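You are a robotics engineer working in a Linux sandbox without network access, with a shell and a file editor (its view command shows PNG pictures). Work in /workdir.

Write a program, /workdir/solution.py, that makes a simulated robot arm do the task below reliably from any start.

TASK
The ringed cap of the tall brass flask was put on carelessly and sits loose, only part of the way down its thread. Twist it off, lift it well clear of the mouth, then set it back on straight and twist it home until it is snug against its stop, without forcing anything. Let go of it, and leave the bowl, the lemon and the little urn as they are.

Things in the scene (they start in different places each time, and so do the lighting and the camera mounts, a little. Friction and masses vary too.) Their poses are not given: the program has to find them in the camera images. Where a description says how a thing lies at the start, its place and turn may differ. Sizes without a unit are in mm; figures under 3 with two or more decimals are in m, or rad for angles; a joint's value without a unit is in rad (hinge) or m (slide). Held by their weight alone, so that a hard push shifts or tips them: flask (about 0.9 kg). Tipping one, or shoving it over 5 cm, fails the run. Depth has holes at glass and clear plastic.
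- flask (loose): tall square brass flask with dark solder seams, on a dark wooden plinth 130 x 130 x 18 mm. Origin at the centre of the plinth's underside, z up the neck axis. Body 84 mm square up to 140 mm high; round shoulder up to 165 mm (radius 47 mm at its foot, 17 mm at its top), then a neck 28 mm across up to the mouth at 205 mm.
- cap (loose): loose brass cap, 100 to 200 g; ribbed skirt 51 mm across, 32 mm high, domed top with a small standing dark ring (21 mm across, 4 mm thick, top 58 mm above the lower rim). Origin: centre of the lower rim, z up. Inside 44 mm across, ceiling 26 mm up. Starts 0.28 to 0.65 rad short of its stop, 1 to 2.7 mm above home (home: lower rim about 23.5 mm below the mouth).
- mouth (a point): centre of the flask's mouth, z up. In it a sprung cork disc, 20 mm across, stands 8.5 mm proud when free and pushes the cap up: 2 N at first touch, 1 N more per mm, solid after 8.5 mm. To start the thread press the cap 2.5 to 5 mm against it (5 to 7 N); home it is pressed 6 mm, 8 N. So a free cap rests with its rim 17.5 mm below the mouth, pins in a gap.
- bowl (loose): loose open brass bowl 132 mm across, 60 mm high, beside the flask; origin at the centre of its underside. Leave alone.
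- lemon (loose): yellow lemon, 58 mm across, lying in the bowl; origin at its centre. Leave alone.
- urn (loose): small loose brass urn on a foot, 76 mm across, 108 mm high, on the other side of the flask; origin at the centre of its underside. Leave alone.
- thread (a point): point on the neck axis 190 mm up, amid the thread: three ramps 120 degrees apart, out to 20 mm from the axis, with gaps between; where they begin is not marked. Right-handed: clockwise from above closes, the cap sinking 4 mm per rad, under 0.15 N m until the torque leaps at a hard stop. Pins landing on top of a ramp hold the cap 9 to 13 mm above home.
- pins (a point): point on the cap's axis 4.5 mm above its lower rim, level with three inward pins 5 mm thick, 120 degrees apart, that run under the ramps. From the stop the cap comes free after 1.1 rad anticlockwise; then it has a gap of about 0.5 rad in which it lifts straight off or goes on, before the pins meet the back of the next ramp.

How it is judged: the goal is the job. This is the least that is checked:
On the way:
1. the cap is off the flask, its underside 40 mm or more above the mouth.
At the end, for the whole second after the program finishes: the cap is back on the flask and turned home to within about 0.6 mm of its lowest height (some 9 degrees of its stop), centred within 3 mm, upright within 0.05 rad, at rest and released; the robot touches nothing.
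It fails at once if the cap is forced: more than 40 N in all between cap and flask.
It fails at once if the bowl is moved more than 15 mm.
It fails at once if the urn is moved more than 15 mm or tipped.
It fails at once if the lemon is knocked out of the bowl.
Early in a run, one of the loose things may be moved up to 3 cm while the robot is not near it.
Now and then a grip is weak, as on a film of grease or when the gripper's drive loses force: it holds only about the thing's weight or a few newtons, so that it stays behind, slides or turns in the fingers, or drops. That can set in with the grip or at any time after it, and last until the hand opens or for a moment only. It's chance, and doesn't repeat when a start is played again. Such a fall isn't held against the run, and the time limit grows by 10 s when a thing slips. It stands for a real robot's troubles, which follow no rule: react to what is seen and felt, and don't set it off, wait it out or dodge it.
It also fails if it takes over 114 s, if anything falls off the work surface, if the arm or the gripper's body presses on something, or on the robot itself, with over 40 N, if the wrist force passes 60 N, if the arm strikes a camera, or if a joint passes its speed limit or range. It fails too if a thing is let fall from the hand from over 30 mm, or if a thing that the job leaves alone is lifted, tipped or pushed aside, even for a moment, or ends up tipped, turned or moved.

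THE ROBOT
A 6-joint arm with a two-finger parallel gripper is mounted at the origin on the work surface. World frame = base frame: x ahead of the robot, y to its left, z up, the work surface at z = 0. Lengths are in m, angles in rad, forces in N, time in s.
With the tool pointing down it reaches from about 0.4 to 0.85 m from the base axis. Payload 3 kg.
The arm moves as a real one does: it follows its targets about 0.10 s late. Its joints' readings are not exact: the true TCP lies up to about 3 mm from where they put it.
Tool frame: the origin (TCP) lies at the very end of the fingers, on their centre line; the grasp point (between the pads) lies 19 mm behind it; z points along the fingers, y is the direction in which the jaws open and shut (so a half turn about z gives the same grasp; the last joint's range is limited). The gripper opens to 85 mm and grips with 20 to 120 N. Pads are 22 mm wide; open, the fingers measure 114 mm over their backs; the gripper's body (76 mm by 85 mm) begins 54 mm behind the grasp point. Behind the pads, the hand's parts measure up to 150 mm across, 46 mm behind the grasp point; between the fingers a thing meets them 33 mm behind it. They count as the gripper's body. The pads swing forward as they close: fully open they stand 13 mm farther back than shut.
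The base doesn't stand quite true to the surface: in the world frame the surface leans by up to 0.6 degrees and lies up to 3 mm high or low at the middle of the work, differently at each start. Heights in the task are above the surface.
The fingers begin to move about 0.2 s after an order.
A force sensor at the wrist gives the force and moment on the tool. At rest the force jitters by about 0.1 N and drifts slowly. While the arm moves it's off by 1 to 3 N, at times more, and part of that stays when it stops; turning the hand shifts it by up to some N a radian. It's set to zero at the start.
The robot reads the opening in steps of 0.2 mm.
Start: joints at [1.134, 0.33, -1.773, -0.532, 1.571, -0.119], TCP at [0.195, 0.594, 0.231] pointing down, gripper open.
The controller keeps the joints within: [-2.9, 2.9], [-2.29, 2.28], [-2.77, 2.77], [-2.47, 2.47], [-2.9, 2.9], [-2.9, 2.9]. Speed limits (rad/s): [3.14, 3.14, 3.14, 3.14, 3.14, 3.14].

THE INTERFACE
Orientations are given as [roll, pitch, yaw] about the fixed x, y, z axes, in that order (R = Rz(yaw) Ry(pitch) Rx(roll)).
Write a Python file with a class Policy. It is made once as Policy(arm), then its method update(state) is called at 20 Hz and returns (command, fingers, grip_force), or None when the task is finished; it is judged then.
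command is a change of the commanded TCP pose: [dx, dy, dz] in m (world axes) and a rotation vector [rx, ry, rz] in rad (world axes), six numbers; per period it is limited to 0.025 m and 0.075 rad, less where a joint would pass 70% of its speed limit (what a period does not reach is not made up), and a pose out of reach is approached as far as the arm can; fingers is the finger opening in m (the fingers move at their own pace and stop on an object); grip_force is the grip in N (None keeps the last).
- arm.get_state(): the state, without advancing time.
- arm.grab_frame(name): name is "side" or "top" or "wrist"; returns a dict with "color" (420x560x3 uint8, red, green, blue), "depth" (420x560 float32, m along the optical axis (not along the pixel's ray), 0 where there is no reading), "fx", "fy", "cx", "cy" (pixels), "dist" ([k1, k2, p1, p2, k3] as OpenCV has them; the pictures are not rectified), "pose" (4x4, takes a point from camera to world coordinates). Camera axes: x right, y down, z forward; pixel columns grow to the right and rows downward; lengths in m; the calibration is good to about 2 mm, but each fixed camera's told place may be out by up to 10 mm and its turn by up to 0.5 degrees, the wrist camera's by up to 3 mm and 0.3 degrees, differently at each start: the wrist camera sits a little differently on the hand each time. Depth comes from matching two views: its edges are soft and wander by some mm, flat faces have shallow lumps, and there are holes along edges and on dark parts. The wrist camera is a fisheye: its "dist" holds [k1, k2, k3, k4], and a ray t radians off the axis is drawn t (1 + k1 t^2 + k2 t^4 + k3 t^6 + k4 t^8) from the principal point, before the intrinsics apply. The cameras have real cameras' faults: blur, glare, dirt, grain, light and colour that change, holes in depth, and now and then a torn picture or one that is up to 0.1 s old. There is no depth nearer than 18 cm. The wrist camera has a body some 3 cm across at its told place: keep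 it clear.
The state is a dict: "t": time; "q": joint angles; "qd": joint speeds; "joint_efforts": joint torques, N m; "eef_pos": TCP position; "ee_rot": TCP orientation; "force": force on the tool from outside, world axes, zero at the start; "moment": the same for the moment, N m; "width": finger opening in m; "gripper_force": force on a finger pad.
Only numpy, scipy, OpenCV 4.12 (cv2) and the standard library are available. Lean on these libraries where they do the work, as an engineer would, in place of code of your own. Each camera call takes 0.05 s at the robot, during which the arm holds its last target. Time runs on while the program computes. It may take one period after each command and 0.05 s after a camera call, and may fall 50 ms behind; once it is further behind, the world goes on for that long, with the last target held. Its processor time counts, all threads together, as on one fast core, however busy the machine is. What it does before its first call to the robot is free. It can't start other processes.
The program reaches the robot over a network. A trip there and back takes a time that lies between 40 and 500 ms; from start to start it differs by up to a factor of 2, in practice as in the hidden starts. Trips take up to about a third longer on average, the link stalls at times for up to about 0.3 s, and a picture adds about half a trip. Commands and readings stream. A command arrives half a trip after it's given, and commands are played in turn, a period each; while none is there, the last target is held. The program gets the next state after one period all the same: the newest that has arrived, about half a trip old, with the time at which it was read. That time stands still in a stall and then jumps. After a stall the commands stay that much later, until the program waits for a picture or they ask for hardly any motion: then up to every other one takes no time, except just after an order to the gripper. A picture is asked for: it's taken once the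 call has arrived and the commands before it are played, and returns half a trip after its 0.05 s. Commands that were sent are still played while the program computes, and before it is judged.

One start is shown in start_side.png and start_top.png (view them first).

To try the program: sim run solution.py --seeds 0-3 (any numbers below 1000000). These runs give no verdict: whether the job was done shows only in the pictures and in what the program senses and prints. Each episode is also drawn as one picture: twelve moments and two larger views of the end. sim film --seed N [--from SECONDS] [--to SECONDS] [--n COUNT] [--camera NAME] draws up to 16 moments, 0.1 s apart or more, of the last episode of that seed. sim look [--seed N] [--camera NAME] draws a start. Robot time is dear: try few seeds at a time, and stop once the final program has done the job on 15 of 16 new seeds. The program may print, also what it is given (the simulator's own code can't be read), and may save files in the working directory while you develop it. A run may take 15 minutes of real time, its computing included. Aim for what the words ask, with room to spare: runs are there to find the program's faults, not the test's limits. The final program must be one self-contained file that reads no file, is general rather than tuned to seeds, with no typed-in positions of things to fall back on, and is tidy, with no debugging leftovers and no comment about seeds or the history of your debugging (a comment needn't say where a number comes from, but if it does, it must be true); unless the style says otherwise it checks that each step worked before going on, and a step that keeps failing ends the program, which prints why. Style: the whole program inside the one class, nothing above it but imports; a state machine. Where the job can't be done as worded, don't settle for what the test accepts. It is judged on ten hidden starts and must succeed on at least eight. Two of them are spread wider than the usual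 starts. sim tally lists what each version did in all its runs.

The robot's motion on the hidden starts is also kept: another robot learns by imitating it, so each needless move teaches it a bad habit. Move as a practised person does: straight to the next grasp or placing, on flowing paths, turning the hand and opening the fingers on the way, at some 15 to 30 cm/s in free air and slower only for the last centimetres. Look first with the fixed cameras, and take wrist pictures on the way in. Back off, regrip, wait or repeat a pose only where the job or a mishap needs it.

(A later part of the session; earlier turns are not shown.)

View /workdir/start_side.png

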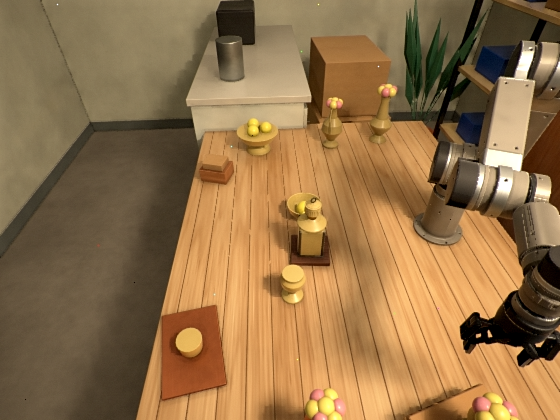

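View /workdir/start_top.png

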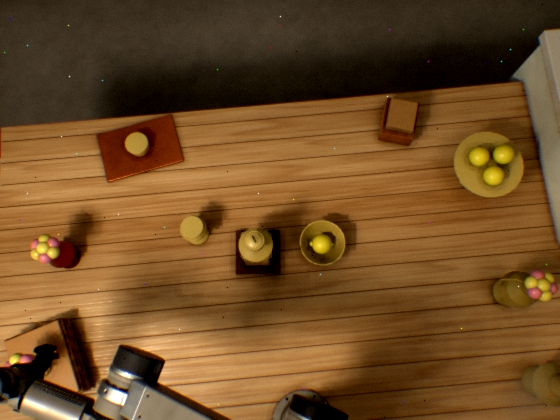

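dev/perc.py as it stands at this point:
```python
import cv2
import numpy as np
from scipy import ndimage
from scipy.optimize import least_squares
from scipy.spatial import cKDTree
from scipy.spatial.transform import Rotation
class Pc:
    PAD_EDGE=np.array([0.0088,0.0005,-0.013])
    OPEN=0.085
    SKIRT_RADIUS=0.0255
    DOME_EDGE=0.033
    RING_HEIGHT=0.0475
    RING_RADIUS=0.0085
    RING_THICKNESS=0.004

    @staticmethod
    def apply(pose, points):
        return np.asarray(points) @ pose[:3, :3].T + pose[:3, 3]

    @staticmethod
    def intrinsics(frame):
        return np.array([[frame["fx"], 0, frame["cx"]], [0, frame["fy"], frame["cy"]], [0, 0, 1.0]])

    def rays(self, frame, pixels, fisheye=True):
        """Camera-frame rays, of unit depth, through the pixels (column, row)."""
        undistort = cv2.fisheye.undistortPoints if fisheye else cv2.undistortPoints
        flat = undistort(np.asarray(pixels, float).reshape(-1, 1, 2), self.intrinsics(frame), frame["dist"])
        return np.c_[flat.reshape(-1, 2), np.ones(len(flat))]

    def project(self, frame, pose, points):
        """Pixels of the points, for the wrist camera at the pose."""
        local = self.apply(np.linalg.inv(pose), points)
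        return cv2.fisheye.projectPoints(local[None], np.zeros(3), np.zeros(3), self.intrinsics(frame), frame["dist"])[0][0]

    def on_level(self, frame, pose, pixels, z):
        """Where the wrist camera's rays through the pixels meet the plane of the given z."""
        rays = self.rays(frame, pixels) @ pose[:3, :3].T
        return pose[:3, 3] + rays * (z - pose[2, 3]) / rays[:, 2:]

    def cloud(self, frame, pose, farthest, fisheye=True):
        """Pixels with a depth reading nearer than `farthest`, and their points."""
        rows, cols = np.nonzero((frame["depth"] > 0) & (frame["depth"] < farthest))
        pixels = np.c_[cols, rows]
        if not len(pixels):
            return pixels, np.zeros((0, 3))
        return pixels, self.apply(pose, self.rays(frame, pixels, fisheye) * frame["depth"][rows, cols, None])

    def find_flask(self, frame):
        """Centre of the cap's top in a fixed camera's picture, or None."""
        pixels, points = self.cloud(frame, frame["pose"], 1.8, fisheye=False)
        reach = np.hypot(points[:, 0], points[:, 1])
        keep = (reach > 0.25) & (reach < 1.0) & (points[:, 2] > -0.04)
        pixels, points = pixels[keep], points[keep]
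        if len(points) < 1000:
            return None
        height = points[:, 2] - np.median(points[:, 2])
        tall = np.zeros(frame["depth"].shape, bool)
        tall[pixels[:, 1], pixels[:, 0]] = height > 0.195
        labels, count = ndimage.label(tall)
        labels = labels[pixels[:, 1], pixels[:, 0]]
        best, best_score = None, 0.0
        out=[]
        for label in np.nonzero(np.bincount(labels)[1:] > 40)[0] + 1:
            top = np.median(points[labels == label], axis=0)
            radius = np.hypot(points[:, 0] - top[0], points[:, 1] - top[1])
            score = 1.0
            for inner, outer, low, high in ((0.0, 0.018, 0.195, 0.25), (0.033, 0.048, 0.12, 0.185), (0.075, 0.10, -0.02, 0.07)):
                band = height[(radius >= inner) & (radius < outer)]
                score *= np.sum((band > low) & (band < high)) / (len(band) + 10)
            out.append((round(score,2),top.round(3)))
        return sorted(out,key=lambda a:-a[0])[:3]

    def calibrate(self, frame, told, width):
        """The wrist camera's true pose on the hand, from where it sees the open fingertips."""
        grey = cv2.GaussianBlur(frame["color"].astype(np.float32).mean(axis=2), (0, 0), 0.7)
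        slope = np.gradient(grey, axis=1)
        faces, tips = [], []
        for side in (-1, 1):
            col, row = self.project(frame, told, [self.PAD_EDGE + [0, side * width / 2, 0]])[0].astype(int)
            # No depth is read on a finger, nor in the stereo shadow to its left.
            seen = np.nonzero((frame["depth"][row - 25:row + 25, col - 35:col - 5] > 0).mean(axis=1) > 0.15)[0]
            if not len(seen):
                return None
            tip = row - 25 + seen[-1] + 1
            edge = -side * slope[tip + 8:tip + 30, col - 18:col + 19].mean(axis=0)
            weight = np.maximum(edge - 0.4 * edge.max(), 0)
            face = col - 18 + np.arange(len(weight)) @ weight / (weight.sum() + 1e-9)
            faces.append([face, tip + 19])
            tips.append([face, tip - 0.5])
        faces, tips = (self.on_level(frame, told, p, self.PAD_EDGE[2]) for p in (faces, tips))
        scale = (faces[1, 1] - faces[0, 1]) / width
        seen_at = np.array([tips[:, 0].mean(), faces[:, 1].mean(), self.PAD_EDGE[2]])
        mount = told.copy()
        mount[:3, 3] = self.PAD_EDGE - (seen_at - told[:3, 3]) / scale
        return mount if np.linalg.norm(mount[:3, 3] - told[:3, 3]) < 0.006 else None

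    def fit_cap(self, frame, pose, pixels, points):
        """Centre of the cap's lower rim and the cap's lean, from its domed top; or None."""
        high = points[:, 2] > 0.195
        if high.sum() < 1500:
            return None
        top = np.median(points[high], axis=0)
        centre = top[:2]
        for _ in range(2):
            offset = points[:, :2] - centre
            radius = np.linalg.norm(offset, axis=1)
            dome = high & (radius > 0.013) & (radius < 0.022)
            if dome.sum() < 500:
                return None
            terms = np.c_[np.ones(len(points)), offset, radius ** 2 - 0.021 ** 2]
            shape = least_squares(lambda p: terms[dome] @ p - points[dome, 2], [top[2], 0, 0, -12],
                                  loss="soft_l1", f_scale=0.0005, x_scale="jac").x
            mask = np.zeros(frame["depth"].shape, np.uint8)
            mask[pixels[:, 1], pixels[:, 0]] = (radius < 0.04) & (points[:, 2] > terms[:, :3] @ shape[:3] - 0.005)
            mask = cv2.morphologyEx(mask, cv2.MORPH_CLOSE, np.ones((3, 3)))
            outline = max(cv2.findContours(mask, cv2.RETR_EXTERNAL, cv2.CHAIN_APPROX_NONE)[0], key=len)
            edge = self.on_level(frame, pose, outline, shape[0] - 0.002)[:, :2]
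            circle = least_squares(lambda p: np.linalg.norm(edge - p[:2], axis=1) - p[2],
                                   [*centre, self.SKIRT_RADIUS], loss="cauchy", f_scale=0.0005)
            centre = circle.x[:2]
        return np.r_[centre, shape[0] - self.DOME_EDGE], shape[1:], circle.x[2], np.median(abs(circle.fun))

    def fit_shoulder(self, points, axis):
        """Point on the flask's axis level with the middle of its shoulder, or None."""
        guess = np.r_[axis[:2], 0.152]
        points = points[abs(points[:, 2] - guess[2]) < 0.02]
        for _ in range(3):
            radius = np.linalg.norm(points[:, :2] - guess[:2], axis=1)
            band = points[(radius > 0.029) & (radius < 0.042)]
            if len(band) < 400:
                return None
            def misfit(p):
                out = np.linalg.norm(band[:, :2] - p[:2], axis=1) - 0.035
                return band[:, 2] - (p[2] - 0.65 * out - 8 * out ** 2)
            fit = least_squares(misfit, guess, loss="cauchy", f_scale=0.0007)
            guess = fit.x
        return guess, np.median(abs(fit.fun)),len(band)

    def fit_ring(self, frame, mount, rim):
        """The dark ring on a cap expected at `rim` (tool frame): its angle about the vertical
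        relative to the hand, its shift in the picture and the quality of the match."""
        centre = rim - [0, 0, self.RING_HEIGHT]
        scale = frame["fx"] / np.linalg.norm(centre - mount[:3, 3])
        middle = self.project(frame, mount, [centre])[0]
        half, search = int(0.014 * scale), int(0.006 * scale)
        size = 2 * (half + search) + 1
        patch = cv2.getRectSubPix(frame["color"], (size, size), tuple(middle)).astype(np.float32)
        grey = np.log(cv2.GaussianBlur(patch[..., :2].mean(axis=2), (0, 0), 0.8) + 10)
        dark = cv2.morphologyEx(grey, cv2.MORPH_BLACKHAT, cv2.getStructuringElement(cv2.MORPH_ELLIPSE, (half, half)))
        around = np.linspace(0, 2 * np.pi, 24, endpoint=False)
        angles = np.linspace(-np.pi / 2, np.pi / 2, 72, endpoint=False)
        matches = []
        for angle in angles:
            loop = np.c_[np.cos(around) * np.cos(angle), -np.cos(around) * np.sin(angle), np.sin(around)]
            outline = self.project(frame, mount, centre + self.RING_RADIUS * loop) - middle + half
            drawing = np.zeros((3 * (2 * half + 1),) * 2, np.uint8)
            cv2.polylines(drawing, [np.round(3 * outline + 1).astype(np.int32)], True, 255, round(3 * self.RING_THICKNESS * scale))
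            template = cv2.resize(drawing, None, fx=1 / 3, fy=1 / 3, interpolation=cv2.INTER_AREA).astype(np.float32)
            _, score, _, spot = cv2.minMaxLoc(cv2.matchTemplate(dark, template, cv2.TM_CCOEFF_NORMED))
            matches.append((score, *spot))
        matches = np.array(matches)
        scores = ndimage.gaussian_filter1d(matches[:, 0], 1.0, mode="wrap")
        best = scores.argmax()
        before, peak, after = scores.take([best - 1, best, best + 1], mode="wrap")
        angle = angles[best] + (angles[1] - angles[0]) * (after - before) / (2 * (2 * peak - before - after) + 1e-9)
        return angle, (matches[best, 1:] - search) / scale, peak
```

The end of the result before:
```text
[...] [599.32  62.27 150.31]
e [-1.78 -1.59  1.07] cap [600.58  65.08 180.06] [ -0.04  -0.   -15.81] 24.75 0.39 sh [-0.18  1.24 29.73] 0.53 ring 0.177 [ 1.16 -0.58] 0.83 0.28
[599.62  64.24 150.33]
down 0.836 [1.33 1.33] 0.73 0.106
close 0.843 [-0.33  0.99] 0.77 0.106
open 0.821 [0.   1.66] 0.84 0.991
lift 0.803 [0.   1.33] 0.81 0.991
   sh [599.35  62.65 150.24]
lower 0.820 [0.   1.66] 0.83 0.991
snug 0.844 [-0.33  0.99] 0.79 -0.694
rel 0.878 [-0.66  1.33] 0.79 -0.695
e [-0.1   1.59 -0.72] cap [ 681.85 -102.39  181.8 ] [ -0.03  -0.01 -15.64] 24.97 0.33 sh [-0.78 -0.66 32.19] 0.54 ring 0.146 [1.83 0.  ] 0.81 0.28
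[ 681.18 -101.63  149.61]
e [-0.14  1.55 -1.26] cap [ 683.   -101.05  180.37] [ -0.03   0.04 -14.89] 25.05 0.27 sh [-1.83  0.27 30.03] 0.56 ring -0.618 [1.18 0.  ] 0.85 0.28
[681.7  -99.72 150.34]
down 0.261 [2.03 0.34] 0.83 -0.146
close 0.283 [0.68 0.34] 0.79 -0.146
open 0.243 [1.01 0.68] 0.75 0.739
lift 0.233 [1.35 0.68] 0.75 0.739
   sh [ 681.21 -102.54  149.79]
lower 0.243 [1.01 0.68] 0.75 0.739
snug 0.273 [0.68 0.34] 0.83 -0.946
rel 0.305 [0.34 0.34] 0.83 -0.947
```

```bash
cd /workdir; cat > solution.py <<'E'
from collections import deque

import cv2
import numpy as np
from scipy import ndimage
from scipy.interpolate import BPoly
from scipy.optimize import least_squares
from scipy.spatial.transform import Rotation


class Policy:
    """Twists the flask's cap off, lifts it clear, puts it back and twists it home.

    A state machine. Each state is a generator that yields one command per period and
    returns the name of the next state:

        survey > approach > look > grip > unscrew > lift > seat > tighten > release > look > done

    A slip leads to "release"; "look" and "grip" then take the job up from where the cap is.
    The cap's "height" is measured up from home, its "turn" anticlockwise from the stop.
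    """

    PERIOD = 0.05
    UP = np.array([0.0, 0.0, 1.0])

    # Cap and flask.
    SKIRT_RADIUS = 0.0255
    DOME_EDGE = 0.033           # the dome 21 mm from the axis, above the cap's rim
    RING_HEIGHT = 0.0475        # the ring's centre above the cap's rim
    RING_RADIUS = 0.0085
    RING_THICKNESS = 0.004
    HOME_OVER_SHOULDER = 0.0296  # the rim at home, above the shoulder 35 mm from the axis
    PITCH = 0.004
    GAP_TURN = 1.35             # the middle of the gap between two ramps
    ENTRY_HEIGHT = 0.0023       # pressed this low, the pins pass under the ramps
    CORK_HEIGHT = 0.006         # the cap rests on the free cork
    RAMP_HEIGHT = 0.0078        # any higher, the cap rests on the ramps or on the mouth
    MOUTH_HEIGHT = 0.0235       # the rim is level with the mouth
    CLEAR_HEIGHT = 0.080

    # Hand.
    OPEN = 0.085
    SHUT = 0.044                # narrower than the cap, too wide to catch its ring
    GRIP_FORCE = 30.0
    GRIP_LEVEL = 0.008          # the TCP above the rim of the held cap
    PAD_EDGE = np.array([0.0088, 0.0005, -0.013])  # between the open pads' camera-side tip corners
    LOOK_LEVEL = 0.100          # the TCP above the rim for the wrist camera's look,
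    LOOK_BACK = 0.015           # and set back to keep the cap out of the fingers' depth shadow

    # Motion and touch.
    ACCELERATION = 0.5
    TURN_ACCELERATION = 2.5
    SNUG_TORQUE = 0.13
    BUMP_FORCE = 4.0
    MAX_VISITS = 6

    def __init__(self, arm):
        self.arm = arm
        self.state = None
        self.wrenches = deque(maxlen=3)
        self.zero = np.zeros(6)
        self.position = self.yaw = None     # the commanded TCP pose
        self.speed = 0.0
        self.fingers = self.OPEN

        self.mount = None       # the wrist camera's pose on the hand
        self.rim = None         # centre of the cap's rim as last seen
        self.axis = None        # a point on the flask's axis as last seen
        self.home_z = None      # the rim's z at home
        self.stop_angle = None  # the ring's heading at the stop
        self.ring = None        # the ring's angle and shift in the hand as last seen
        self.gap_turn = self.GAP_TURN
        self.grip_home_z = None  # the commanded TCP's z with the held cap at home
        self.slid = False
        self.been_clear = False
        self.snug_turn = None   # the cap's turn where the stop was felt

        self.visits = {}
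        self.name = "survey"
        self.routine = self.survey()

    def update(self, state):
        self.state = state
        self.wrenches.append(np.r_[state["force"], state["moment"]])
        if self.position is None:
            self.position, self.yaw = np.array(state["eef_pos"]), state["ee_rot"][2]
        while self.name not in ("done", "failed"):
            try:
                return next(self.routine)
            except StopIteration as end:
                self.enter(end.value)
        return None

    def enter(self, name):
        self.visits[name] = self.visits.get(name, 0) + 1
        if self.visits[name] > self.MAX_VISITS:
            name = self.fail(f"the step '{name}' came up {self.MAX_VISITS} times and the job is still not done")
        self.name = name
        if name not in ("done", "failed"):
            self.routine = getattr(self, name)()

    @staticmethod
    def fail(reason):
        print("Giving up:", reason)
        return "failed"

    # ------------------------------------------------------------------ states

    def survey(self):
        """Find the flask with the top camera."""
        for _ in range(4):
            self.rim = self.find_flask(self.picture("top"))
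            if self.rim is not None:
                return "approach"
            yield from self.hold(2)
        return self.fail("the top camera does not show the flask")

    def approach(self):
        """Arc over the table to the spot from which the wrist camera looks at the cap."""
        yaw = np.arctan2(self.rim[1], self.rim[0])
        spot = self.look_spot(yaw)
        via = (self.position + spot) / 2
        via[2] = spot[2] + 0.08
        yield from self.travel([via, spot], 0.28, yaw=yaw)
        return "look"

    def look(self):
        """Measure the cap and the flask from close by, and decide what is left to do."""
        for _ in range(4):
            yield from self.hold(4)
            frame = self.picture("wrist")
            hand = self.hand_pose()
            told = np.linalg.inv(hand) @ frame["pose"]
            if self.mount is None:
                self.mount = self.calibrate(frame, told)
            camera = hand @ (told if self.mount is None else self.mount)
            camera[:3, 3] += self.position - hand[:3, 3]
            pixels, points = self.cloud(frame, camera, 0.35)
            rim, whole = self.fit_cap(frame, camera, pixels, points)
            if rim is None:
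                continue
            self.rim = rim
            axis = self.fit_shoulder(points, rim)
            if np.linalg.norm(self.look_spot(self.yaw)[:2] - self.position[:2]) > 0.022 or not whole:
                yield from self.travel([self.look_spot(self.yaw)], 0.15)
            elif axis is not None and self.mount is not None:
                break
        else:
            return self.fail("the wrist camera does not show the cap on the flask between the fingers")

        self.axis = axis
        if self.home_z is None:
            short = np.clip(rim[2] - self.shoulder_level(points, rim) - self.HOME_OVER_SHOULDER, 0.0011, 0.0026)
            self.home_z = rim[2] - short
        if self.snug_turn is not None and rim[2] - self.home_z < self.PITCH * self.snug_turn + 0.0007:
            print("The cap is back on and snug against its stop.")
            return "done"
        return "grip"

    def grip(self):
        """Come down around the cap, close on its skirt and note how it sits in the hand."""
        self.snug_turn, self.slid = None, False
        self.zero = self.raw_wrench()
        target = self.rim + self.GRIP_LEVEL * self.UP
        path = [target + 0.06 * self.UP, target + 0.04 * self.UP, target]
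        if not (yield from self.travel(path, 0.15, until=lambda: self.wrench()[2] > 2 * self.BUMP_FORCE)):
            return "release"

        self.fingers = self.SHUT
        for _ in range(40):
            if self.state["width"] > 0.06:
                self.zero = self.raw_wrench()
            if self.state["gripper_force"] > 0.5 * self.GRIP_FORCE and self.state["width"] < 0.055:
                break
            yield from self.hold(1)
        self.ring = self.see_ring() if self.holding() else None
        if self.ring is None or np.linalg.norm(self.ring[1]) > 0.0045:
            return "release"

        height = self.rim[2] - self.home_z
        self.grip_home_z = self.position[2] - height
        heading = self.yaw + self.ring[0]
        if self.stop_angle is None:
            self.stop_angle = heading - height / self.PITCH
        else:
            # The ring looks the same after half a turn: its height tells which half it is in.
            likely = min(height / self.PITCH, self.GAP_TURN)
            self.stop_angle = heading - likely - self.wrap(heading - likely - self.stop_angle)
        if height > self.RAMP_HEIGHT:
            return "lift"
        return "seat" if self.been_clear else "unscrew"

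    def unscrew(self):
        """Turn the cap to the gap. Held down against the cork, its pins run free of the ramps."""
        yield from self.hold(2)
        load = self.wrench()[2]
        butted = lambda: self.wrench()[5] < -self.SNUG_TORQUE
        if not (yield from self.twist(self.gap_turn, until=butted)):
            yield from self.settle()
            if self.slipped():
                return "release"
            self.gap_turn = self.turn() - 0.3
            yield from self.twist(self.gap_turn)
        if self.wrench()[2] < max(load - 1.2, 2.0) and self.slipped():
            return "release"
        return "lift"

    def lift(self):
        """Draw the cap off the neck, gently at first, and see that it came along."""
        start = self.height()
        snagged = lambda: self.wrench()[2] < -2 - self.BUMP_FORCE or not self.holding()
        for height, speed, next_speed in ((0.009, 0.012, 0.012), (self.MOUTH_HEIGHT, 0.04, 0.04),
                                          (self.CLEAR_HEIGHT, 0.15, 0.0)):
            if height > self.height() and not (
                    yield from self.travel([self.at_height(height)], speed, end_speed=next_speed, until=snagged)):
                if not self.holding():
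                    return "release"
                yield from self.travel([self.at_height(start)], 0.02)
                yield from self.settle()
                if self.slipped():
                    return "release"
                self.gap_turn = self.turn() + 0.25
                return "unscrew"
        return "align"

    def align(self):
        """With the cap held clear, check the grip and line the cap up with the neck and the gap."""
        yield from self.hold(3)
        frame = self.picture("wrist")
        if not self.holding():
            return "release"
        ring = self.see_ring(frame)
        self.slid = self.differs(ring)
        if ring is not None:
            self.been_clear = True
            self.ring = ring
        yield from self.hold(2)
        self.zero = self.raw_wrench()

        camera = self.hand_pose() @ self.mount
        camera[:3, 3] += self.position - self.state["eef_pos"]
        axis = self.fit_shoulder(self.cloud(frame, camera, 0.35)[1], self.axis)
        if axis is not None and np.linalg.norm(axis[:2] - self.position[:2]) > 0.0025:
            yield from self.travel([np.r_[axis[:2], self.position[2]]], 0.05)
        if abs(self.turn() - self.gap_turn) > 0.07:
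            yield from self.twist(self.gap_turn)
        return "seat"

    def seat(self):
        """Lower the cap over the neck and press it against the cork, low enough for the thread."""
        bumped = lambda: self.wrench()[2] > self.cork_force() + self.BUMP_FORCE or not self.holding()
        careful = self.MOUTH_HEIGHT + (0.02 if self.slid else 0.001)
        arrived = True
        for height, speed in ((careful, 0.15), (self.ENTRY_HEIGHT, 0.012)):
            if arrived and height < self.height():
                arrived = yield from self.travel([self.at_height(height)], speed, end_speed=0.012, until=bumped)
        if not self.holding():
            return "release"
        if arrived:
            yield from self.settle(until=bumped)
        if arrived and not bumped():
            doubtful = self.wrench()[2] < self.cork_force() - 2.0
            return "release" if self.slid or (doubtful and self.slipped()) else "tighten"

        touched = self.felt_height()
        yield from self.travel([self.at_height(touched + 0.001)], 0.1)
        if self.slid or touched < self.RAMP_HEIGHT or self.slipped():
            return "release"
        if touched < 0.016:
            # The pins met the top of a ramp, which is highest where the gap begins.
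            self.gap_turn += 0.25 if touched > 0.011 else -0.25
        return "lift"

    def tighten(self):
        """Screw the cap down along the pitch, creeping over the last stretch until the torque leaps."""
        self.zero[5] = self.raw_wrench()[5]
        rate, dragged = 0.0, 0.0
        slack = min(self.wrench()[2] - self.cork_force(), 0.0)
        while self.wrench()[5] < self.SNUG_TORQUE and dragged < 0.2:
            turn = self.turn()
            if turn < -0.4 or not self.holding():
                return "release"
            if self.wrench()[2] < self.cork_force() + slack - 2.5:
                if self.slipped():
                    return "release"
                rate, slack = 0.0, slack - 2.5
            rate = min(rate + self.TURN_ACCELERATION * self.PERIOD, np.clip(2.5 * (turn - 0.1), 0.1, 0.9))
            # On a slippery table the flask turns along before the full torque is reached.
            dragged = dragged + rate * self.PERIOD if turn < 0.2 and self.wrench()[5] > 0.08 else 0.0
            target = self.at_height(min(self.PITCH * turn, self.height())) + self.give()
            yield self.command(target, self.yaw - rate * self.PERIOD)
        if not self.slipped() and self.turn() < 0.3:
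            self.snug_turn = self.turn()
        return "release"

    def release(self):
        """Let go and rise to the looking spot."""
        self.fingers = self.OPEN
        for _ in range(40):
            if self.state["width"] > 0.06:
                break
            yield from self.hold(1)
        else:
            return self.fail("the fingers do not open")
        spot = self.look_spot(self.yaw)
        yield from self.travel([np.r_[self.position[:2], spot[2] - 0.02], spot], 0.2)
        return "look"

    # ------------------------------------------------------------------ motion

    def command(self, position, yaw):
        change = np.r_[position - self.position, 0.0, 0.0, yaw - self.yaw]
        self.position, self.yaw = position, yaw
        self.speed = np.linalg.norm(change[:3]) / self.PERIOD
        return change, self.fingers, self.GRIP_FORCE

    def hold(self, periods):
        for _ in range(periods):
            yield self.command(self.position, self.yaw)

    def settle(self, until=lambda: False):
        """Hold until the readings have caught up with the commands."""
        for _ in range(25):
            lag = np.linalg.norm(self.state["eef_pos"] - self.position)
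            if until() or (lag < 0.0015 and abs(self.wrap(self.state["ee_rot"][2] - self.yaw)) < 0.02):
                return
            yield from self.hold(1)

    def travel(self, controls, speed, yaw=None, end_speed=0.0, until=lambda: False):
        """Follow the Bezier curve through the control points. False if `until` cut it short."""
        curve = BPoly(np.array([self.position, *controls])[:, None], [0, 1])
        marks = np.linspace(0, 1, 60)
        lengths = np.r_[0, np.cumsum(np.linalg.norm(np.diff(curve(marks), axis=0), axis=1))]
        yaws = [self.yaw, self.yaw if yaw is None else yaw]
        done = 0.0
        while done < lengths[-1]:
            if until():
                self.speed = 0.0
                return False
            gain = self.ACCELERATION * self.PERIOD
            braking = np.sqrt(end_speed ** 2 + gain ** 2 / 4 + 2 * self.ACCELERATION * (lengths[-1] - done)) - gain / 2
            done += min(speed, self.speed + gain, max(braking, end_speed, 0.005)) * self.PERIOD
            yield self.command(curve(np.interp(done, lengths, marks)), np.interp(done, [0, lengths[-1]], yaws))
        return True

    def twist(self, turn, until=lambda: False):
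        """Turn the held cap to the given turn. False if `until` cut it short."""
        start, angle = self.yaw, turn - self.turn()
        periods = int(np.ceil(np.sqrt(5 * abs(angle) / self.TURN_ACCELERATION) / self.PERIOD))
        for phase in np.linspace(0, np.pi, periods + 1)[1:]:
            if until():
                return False
            yield self.command(self.position + self.give(), start + angle * (1 - np.cos(phase)) / 2)
        return True

    def give(self):
        """A step sideways that eases the side load on the flask, read from the moment on the wrist."""
        moment = self.wrench()[3:5]
        size = np.linalg.norm(moment)
        speed = np.clip(0.0025 * (size - 0.15), 0.0, 0.002)
        return np.array([-moment[1], moment[0], 0.0]) / (size + 1e-9) * speed * self.PERIOD

    def look_spot(self, yaw):
        return self.rim + [-self.LOOK_BACK * np.cos(yaw), -self.LOOK_BACK * np.sin(yaw), self.LOOK_LEVEL]

    # ------------------------------------------------------------------ the cap in the hand

    def height(self):
        return self.position[2] - self.grip_home_z

    def felt_height(self):
        """The cap's height when the newest readings were taken."""
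        return self.state["eef_pos"][2] - self.grip_home_z

    def at_height(self, height):
        return np.r_[self.position[:2], self.grip_home_z + height]

    def turn(self):
        return self.yaw + self.ring[0] - self.stop_angle

    def cork_force(self):
        """What the cork should be pushing with: 2 N at first touch and 1 N more per mm."""
        pressed = self.CORK_HEIGHT - self.felt_height() + 0.001
        return 2.0 + 1000 * pressed if pressed > -0.001 else 0.0

    def raw_wrench(self):
        return np.median(self.wrenches, axis=0)

    def wrench(self):
        return self.raw_wrench() - self.zero

    def holding(self):
        return 0.047 < self.state["width"] < 0.056

    def see_ring(self, frame=None):
        """The ring's angle and shift in the hand, or None; a poor picture is taken again."""
        for _ in range(2):
            angle, shift, quality = self.fit_ring(frame or self.picture("wrist"))
            if quality > 0.55:
                if self.ring is not None:
                    angle = self.ring[0] + self.wrap(angle - self.ring[0])
                return angle, shift
            frame = None
        return None

    def differs(self, ring):
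        return ring is None or abs(ring[0] - self.ring[0]) > 0.09 or np.linalg.norm(ring[1] - self.ring[1]) > 0.0015

    def slipped(self):
        """Whether a new picture shows that the cap has moved in the fingers."""
        return self.differs(self.see_ring()) or not self.holding()

    @staticmethod
    def wrap(angle):
        """The angle, less the nearest whole number of half turns."""
        return (angle + np.pi / 2) % np.pi - np.pi / 2

    # ------------------------------------------------------------------ camera geometry

    def picture(self, camera):
        frame = self.arm.grab_frame(camera)
        self.state = self.arm.get_state()
        self.wrenches.clear()
        self.wrenches.append(np.r_[self.state["force"], self.state["moment"]])
        return frame

    def hand_pose(self):
        pose = np.eye(4)
        pose[:3, :3] = Rotation.from_euler("xyz", self.state["ee_rot"]).as_matrix()
        pose[:3, 3] = self.state["eef_pos"]
        return pose

    @staticmethod
    def apply(pose, points):
        return np.asarray(points) @ pose[:3, :3].T + pose[:3, 3]

    @staticmethod
    def intrinsics(frame):
        return np.array([[frame["fx"], 0, frame["cx"]], [0, frame["fy"], frame["cy"]], [0, 0, 1.0]])

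    def rays(self, frame, pixels):
        """Camera-frame rays, of unit depth, through the pixels (column, row)."""
        undistort = cv2.fisheye.undistortPoints if len(frame["dist"]) == 4 else cv2.undistortPoints
        flat = undistort(np.asarray(pixels, float).reshape(-1, 1, 2), self.intrinsics(frame), frame["dist"])
        return np.c_[flat.reshape(-1, 2), np.ones(len(flat))]

    def project(self, frame, pose, points):
        """Pixels of the points, for the wrist camera at the given pose."""
        local = self.apply(np.linalg.inv(pose), points)[None]
        return cv2.fisheye.projectPoints(local, np.zeros(3), np.zeros(3), self.intrinsics(frame), frame["dist"])[0][0]

    def on_level(self, frame, pose, pixels, z):
        """Where the rays through the pixels meet the plane of the given z."""
        rays = self.rays(frame, pixels) @ pose[:3, :3].T
        return pose[:3, 3] + rays * (z - pose[2, 3]) / rays[:, 2:]

    def cloud(self, frame, pose, farthest):
        """The pixels with a depth reading nearer than `farthest`, and their points."""
        rows, cols = np.nonzero((frame["depth"] > 0) & (frame["depth"] < farthest))
        pixels = np.c_[cols, rows]
        if not len(pixels):
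            return pixels, np.zeros((0, 3))
        return pixels, self.apply(pose, self.rays(frame, pixels) * frame["depth"][rows, cols, None])

    # ------------------------------------------------------------------ finding things

    def find_flask(self, frame):
        """Rough centre of the cap's rim: the cap-sized peak with a shoulder and bare table around it."""
        pixels, points = self.cloud(frame, frame["pose"], 1.8)
        reach = np.hypot(points[:, 0], points[:, 1])
        keep = (reach > 0.25) & (reach < 1.0) & (points[:, 2] > -0.04)
        if keep.sum() < 1000:
            return None
        (cols, rows), points = pixels[keep].T, points[keep]
        height = points[:, 2] - np.median(points[:, 2])
        tall = np.zeros(frame["depth"].shape, bool)
        tall[rows, cols] = height > 0.19
        labels = ndimage.label(tall)[0][rows, cols]
        areas = np.bincount(labels, (frame["depth"][rows, cols] / frame["fx"]) ** 2) / (np.pi * self.SKIRT_RADIUS ** 2)

        best, best_score = None, 0.1
        for label in np.nonzero((areas > 0.3) & (areas < 1.6))[0]:
            centre = np.median(points[labels == label, :2], axis=0)
            radius = np.linalg.norm(points[:, :2] - centre, axis=1)
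            score = 1.0
            for inner, outer, low, high in ((0.0, 0.018, 0.19, 0.25), (0.033, 0.048, 0.11, 0.19),
                                            (0.075, 0.10, -0.02, 0.07)):
                band = height[(radius >= inner) & (radius < outer)]
                score *= np.sum((band > low) & (band < high)) / (len(band) + 10)
            if score > best_score:
                best, best_score = np.r_[centre, 0.205 - self.MOUTH_HEIGHT], score
        return best

    def calibrate(self, frame, told):
        """The wrist camera's true pose on the hand, from where it sees the open fingertips; or None."""
        grey = cv2.GaussianBlur(frame["color"].astype(np.float32).mean(axis=2), (0, 0), 0.7)
        slope = np.gradient(grey, axis=1)
        faces, tips = [], []
        for side in (-1, 1):
            col, row = self.project(frame, told, [self.PAD_EDGE + [0, side * self.OPEN / 2, 0]])[0].astype(int)
            # No depth is read on a finger, nor in the stereo shadow to its left.
            seen = np.nonzero((frame["depth"][row - 25:row + 25, col - 35:col - 5] > 0).mean(axis=1) > 0.15)[0]
            if not len(seen):
                return None
            tip = row - 25 + seen[-1] + 1
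            edge = -side * slope[tip + 8:tip + 30, col - 18:col + 19].mean(axis=0)
            weight = np.maximum(edge - 0.4 * edge.max(), 0)
            face = col - 18 + np.arange(len(weight)) @ weight / (weight.sum() + 1e-9)
            faces.append([face, tip + 19])
            tips.append([face, tip - 0.5])
        faces, tips = (self.on_level(frame, told, pixels, self.PAD_EDGE[2]) for pixels in (faces, tips))
        scale = (faces[1, 1] - faces[0, 1]) / self.OPEN
        seen_at = np.array([tips[:, 0].mean(), faces[:, 1].mean(), self.PAD_EDGE[2]])
        mount = told.copy()
        mount[:3, 3] = self.PAD_EDGE - (seen_at - told[:3, 3]) / scale
        return mount if np.linalg.norm(mount[:3, 3] - told[:3, 3]) < 0.008 else None

    def fit_cap(self, frame, camera, pixels, points):
        """Centre of the cap's rim (or None) from its dome and outline, and whether the outline is whole."""
        high = (points[:, 2] > 0.195) & (np.linalg.norm(points[:, :2] - self.rim[:2], axis=1) < 0.09)
        if high.sum() < 800:
            return None, False
        pixels, points = pixels[high], points[high]
        centre = np.median(points[:, :2], axis=0)
        for _ in range(2):
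            offset = points[:, :2] - centre
            radius = np.linalg.norm(offset, axis=1)
            dome = (radius > 0.013) & (radius < 0.022)
            if dome.sum() < 400:
                return None, False
            terms = np.c_[np.ones(len(points)), offset, radius ** 2 - 0.021 ** 2]
            shape = least_squares(lambda p: terms[dome] @ p - points[dome, 2], [np.median(points[:, 2]), 0, 0, -15],
                                  jac=lambda p: terms[dome], loss="soft_l1", f_scale=0.0005, x_scale="jac").x
            mask = np.zeros(frame["depth"].shape, np.uint8)
            mask[pixels[:, 1], pixels[:, 0]] = (radius < 0.04) & (points[:, 2] > terms[:, :3] @ shape[:3] - 0.005)
            mask = cv2.morphologyEx(mask, cv2.MORPH_CLOSE, np.ones((3, 3)))
            outline = max(cv2.findContours(mask, cv2.RETR_EXTERNAL, cv2.CHAIN_APPROX_NONE)[0], key=len)
            edge = self.on_level(frame, camera, outline, shape[0] - 0.002)[:, :2]
            circle = least_squares(lambda p: np.linalg.norm(edge - p[:2], axis=1) - p[2],
                                   [*centre, self.SKIRT_RADIUS], loss="cauchy", f_scale=0.0005)
            centre = circle.x[:2]
        whole = abs(circle.x[2] - self.SKIRT_RADIUS) < 0.002 and np.median(abs(circle.fun)) < 0.0008
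        return np.r_[centre, shape[0] - self.DOME_EDGE], whole

    @staticmethod
    def shoulder_band(points, axis):
        """The points on the middle of the flask's shoulder."""
        radius = np.linalg.norm(points[:, :2] - axis[:2], axis=1)
        return points[(radius > 0.029) & (radius < 0.042) & (abs(points[:, 2] - 0.152) < 0.02)]

    @staticmethod
    def shoulder_levels(band, axis):
        """Each point's z, carried along the shoulder's profile to 35 mm from the axis."""
        out = np.linalg.norm(band[:, :2] - axis[:2], axis=1) - 0.035
        return band[:, 2] + 0.65 * out + 8 * out ** 2

    def shoulder_level(self, points, axis):
        return np.median(self.shoulder_levels(self.shoulder_band(points, axis), axis))

    def fit_shoulder(self, points, guess):
        """The point on the flask's axis level with the middle of its shoulder, or None."""
        for _ in range(2):
            band = self.shoulder_band(points, guess)[::2]
            if len(band) < 200:
                return None
            guess = least_squares(lambda p: self.shoulder_levels(band, p) - p[2],
                                  [*guess[:2], np.median(band[:, 2])], loss="soft_l1", f_scale=0.0007).x
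        return guess

    def fit_ring(self, frame):
        """Match the held cap's dark ring: its angle to the hand, its shift and the match's quality."""
        centre = np.array([0.0, 0.0, self.GRIP_LEVEL - self.RING_HEIGHT])
        scale = frame["fx"] / np.linalg.norm(centre - self.mount[:3, 3])
        middle = self.project(frame, self.mount, [centre])[0]
        half, search = int(0.014 * scale), int(0.006 * scale)
        size = 2 * (half + search) + 1
        patch = cv2.getRectSubPix(frame["color"], (size, size), tuple(middle)).astype(np.float32)
        grey = np.log(cv2.GaussianBlur(patch[..., :2].mean(axis=2), (0, 0), 0.8) + 10)
        dark = cv2.morphologyEx(grey, cv2.MORPH_BLACKHAT, cv2.getStructuringElement(cv2.MORPH_ELLIPSE, (half, half)))

        around = np.linspace(0, 2 * np.pi, 24, endpoint=False)
        angles, step = np.linspace(-np.pi / 2, np.pi / 2, 72, endpoint=False, retstep=True)
        matches = []
        for angle in angles:
            loop = np.c_[np.cos(around) * np.cos(angle), -np.cos(around) * np.sin(angle), np.sin(around)]
            outline = self.project(frame, self.mount, centre + self.RING_RADIUS * loop) - middle + half
            drawing = np.zeros((3 * (2 * half + 1),) * 2, np.uint8)
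            cv2.polylines(drawing, [np.round(3 * outline + 1).astype(np.int32)], True, 255,
                          round(3 * self.RING_THICKNESS * scale))
            template = cv2.resize(drawing, None, fx=1 / 3, fy=1 / 3, interpolation=cv2.INTER_AREA).astype(np.float32)
            _, score, _, spot = cv2.minMaxLoc(cv2.matchTemplate(dark, template, cv2.TM_CCOEFF_NORMED))
            matches.append((score, *spot))
        matches = np.array(matches)
        scores = ndimage.gaussian_filter1d(matches[:, 0], 1.0, mode="wrap")
        best = scores.argmax()
        before, peak, after = scores.take([best - 1, best, best + 1], mode="wrap")
        angle = angles[best] + step * (after - before) / (2 * (2 * peak - before - after) + 1e-9)
        return angle, (matches[best, 1:] - search) / scale, peak
E
cat > dev/tail.py <<'E'

import pickle, time
np.set_printoptions(suppress=True, precision=2, linewidth=200)
Base = Policy
class Logged(Base):
    def __init__(s, arm):
        s.log=[]; s.fr=[]; s.line=[]; super().__init__(arm)
    def update(s, st):
        out = super().update(st)
        s.log.append(dict(st, ph=s.name, p=s.position.copy(), y=s.yaw))
        if out is None:
            print(' '.join(s.line))
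            pickle.dump((s.log,s.fr),open('/workdir/data/r_%d.pkl'%int(time.time()*1000),'wb'))
        return out
    def enter(s, name):
        s.line.append('|%s@%.1f'%(name,s.state['t']))
        if s.name=='grip' and s.ring is not None: s.line.append('Fz=%.2f turn=%.3f w=%.1f'%(s.wrench()[2],s.turn(),s.state['width']*1e3)); s.p0=s.position.copy()
        if s.name=='tighten': s.line.append('Mz=%.2f turn=%.3f Fz=%.1f give=%s'%(s.wrench()[5],s.turn(),s.wrench()[2],(s.position-s.p0)[:2]*1e3))
        if s.name=='seat': s.line.append('Fz=%.1f/%.1f'%(s.wrench()[2],s.cork_force()))
        if s.name=='look' and s.home_z: s.line.append('h=%.2f'%((s.rim[2]-s.home_z)*1e3))
        super().enter(name)
    def picture(s, c):
        f=super().picture(c); g=dict(f,st=s.state,mount=s.mount,cmd=s.position.copy())
        if c=='wrist': g['ph']=s.name
        s.fr.append(g); return f
    def fit_ring(s,f):
        r=super().fit_ring(f); s.line.append('ring(%.3f %s q%.2f)'%(r[0],r[1]*1e3,r[2])); return r
    def fit_shoulder(s,p,g):
        r=super().fit_shoulder(p,g)
        if r is not None: s.line.append('sh%s'%((r-np.r_[(s.rim if s.name=='look' else s.position)[:2],s.rim[2]])*1e3))
        return r
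    def shoulder_level(s,p,a):
        r=super().shoulder_level(p,a); s.line.append('lvl=%.2f'%((a[2]-r)*1e3)); return r
Policy = Logged
E
cat > dev/stiff.py <<'E'
class Policy(Logged):
    def tighten(s):
        nxt = yield from super().tighten()
        if s.snug_turn is not None:
            yield from s.travel([s.position-0.009*s.UP],0.0015,until=lambda:s.wrench()[2]>24)
            yield from s.hold(12)
        return nxt
E
cat solution.py dev/tail.py dev/stiff.py > dev/run.py; sim run dev/run.py --seeds 11-12; python3 dev/plot.py r 2
```

View /workdir/pics/p0.png

View /workdir/pics/p1.png

```text
seed 11: ran (71.49 s, 2.06 s of it while the program computed)
  peaks (forces smoothed over 0.04 s; joint_speed as a share of its limit): {'wrist_N': 36.79, 'joint_speed': 0.34}
  printed:
    Giving up: the step 'look' came up 6 times and the job is still not done
    |approach@0.3 |look@3.1 sh[ -0.63  -0.89 -30.65] lvl=30.95 |grip@3.7 h=1.35 ring(-0.369 [0.68 0.34] q0.76) |unscrew@5.9 Fz=5.17 turn=0.337 w=49.6 |lift@7.7 |align@9.4 ring(-0.318 [1.02 0.68] q0.86) sh[  1.1   -1.52 -31.44] |seat@10.2 |tighten@13.1 Fz=4.5/5.4 ring(-0.321 [0.68 0.34] q0.80) |release@20.7 Mz=0.08 turn=0.012 Fz=28.1 give=[ 0.03 -0.42] |look@22.1 sh[ -2.1   -0.24 -29.35] |grip@22.7 h=0.99 ring(-0.244 [ 0.68 -1.02] q0.83) |seat@24.8 Fz=7.19 turn=0.087 w=49.4 |tighten@26.1 Fz=7.3/6.6 ring(-0.229 [ 0.68 -0.68] q0.82) |release@31.3 Mz=0.05 turn=-0.008 Fz=27.9 give=[-0.58 -0.71] |look@32.7 sh[ -1.8   -0.4  -29.49] |grip@33.3 h=2.34 ring(-0.174 [ 0.34 -2.03] q0.83) |seat@35.4 Fz=6.93 turn=0.062 w=49.6 |tighten@36.9 Fz=6.9/5.4 ring(-0.165 [ 0.68 -2.03] q0.82) |release@41.2 Mz=0.06 turn=-0.033 Fz=33.6 give=[-0.51 -0.71] |look@42.7 sh[ -1.72  -0.18 -29.63] |grip@43.4 h=1.47 ring(-0.102 [ 0.34 -1.35] q0.81) |seat@45.5 Fz=6.77 turn=0.039 w=49.8 |tighten@46.2 Fz=6.7/6.2 ring(-0.098 [ 0.34 -1.35] q0.81) |release@50.7 Mz=0.08 turn=-0.041 Fz=28.9 give=[-0.56 -0.54] |look@52.1 sh[ -2.31  -0.43 -29.63]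 |grip@52.8 h=2.13 ring(-0.052 [ 0.68 -1.35] q0.83) |seat@55.0 Fz=6.60 turn=0.008 w=50.2 |tighten@55.0 Fz=6.6/6.1 ring(-0.056 [ 0.68 -1.35] q0.83) |release@59.9 Mz=0.05 turn=-0.087 Fz=34.1 give=[-0.8  -0.79] |look@61.4 sh[ -1.18  -0.44 -29.95] |grip@62.0 h=1.63 ring(-0.006 [ 1.02 -1.35] q0.83) |seat@64.2 Fz=6.32 turn=-0.041 w=50.4 |tighten@64.2 Fz=6.3/6.2 ring(-0.004 [ 1.02 -1.35] q0.84) |release@68.5 Mz=0.10 turn=-0.121 Fz=26.0 give=[-0.83 -0.76] |look@69.9
seed 12: ran (61.25 s, 2.5 s of it while the program computed)
  peaks (forces smoothed over 0.04 s; joint_speed as a share of its limit): {'wrist_N': 30.41, 'joint_speed': 0.35}
  printed:
    Giving up: the step 'look' came up 6 times and the job is still not done
    |approach@0.4 |look@3.1 sh[ -0.91  -0.28 -30.44] lvl=30.91 |grip@4.0 h=1.31 ring(-0.310 [1.3  0.65] q0.86) |unscrew@6.5 Fz=0.89 turn=0.327 w=50.8 ring(-0.277 [0.33 3.26] q0.63) |release@9.0 |look@10.7 sh[  1.5   -1.47 -35.12] |grip@11.6 h=6.30 ring(-0.300 [ 0.   -0.33] q0.67) |unscrew@14.1 Fz=1.39 turn=1.360 w=49.6 ring(-0.264 [0. 0.] q0.71) |lift@15.2 |align@16.5 ring(-0.226 [-2.28 -5.86] q0.61) sh[  0.72  -0.28 -36.14] |seat@17.9 |release@21.5 Fz=7.7/0.0 |look@23.1 sh[  1.2   -1.24 -35.11] |grip@23.9 h=5.75 ring(-0.299 [-0.33  0.  ] q0.73) |seat@26.4 Fz=1.45 turn=1.277 w=49.4 ring(-0.300 [-0.33  0.  ] q0.74) |tighten@28.2 Fz=4.7/6.0 ring(-0.351 [ 1.3  -0.33] q0.58) |release@33.7 Mz=0.28 turn=-0.111 Fz=10.1 give=[0.08 0.41] |look@35.7 sh[ -0.7    0.2  -29.45] |grip@36.7 h=1.18 ring(-0.262 [1.3 0. ] q0.57) |seat@39.2 Fz=5.44 turn=-0.074 w=49.6 |tighten@39.2 Fz=5.4/6.7 ring(-0.377 [1.63 0.  ] q0.56) |release@40.9 Mz=0.21 turn=-0.164 Fz=9.3 give=[-0.55 -0.72] |look@42.5 sh[ -1.08   0.29 -29.36] |grip@43.5 h=1.26 ring(-0.374 [1.63 0.  ] q0.55) ring(-0.381 [1.63 0.  ] q0.56) |seat@46.8 Fz=6.73 turn=-0.283 w=50.0 |tighten@46.8 Fz=6.7/6.7 ring(-0.420 [1.63 0.  ] q0.58) |release@52.0 Mz=0.08 turn=-0.378 Fz=29.1 give=[-0.52 -0.72] |look@53.7 sh[ -0.85   0.67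 -29.27] |grip@54.5 h=1.34 ring(-0.400 [ 1.3  -0.33] q0.51) ring(-0.402 [ 1.63 -0.65] q0.55) |release@57.7 |look@59.4
seed 11 drawn, picture: /workdir/pics/film_13_11.png
seed 12 drawn, picture: /workdir/pics/film_13_12.png
2 run
```

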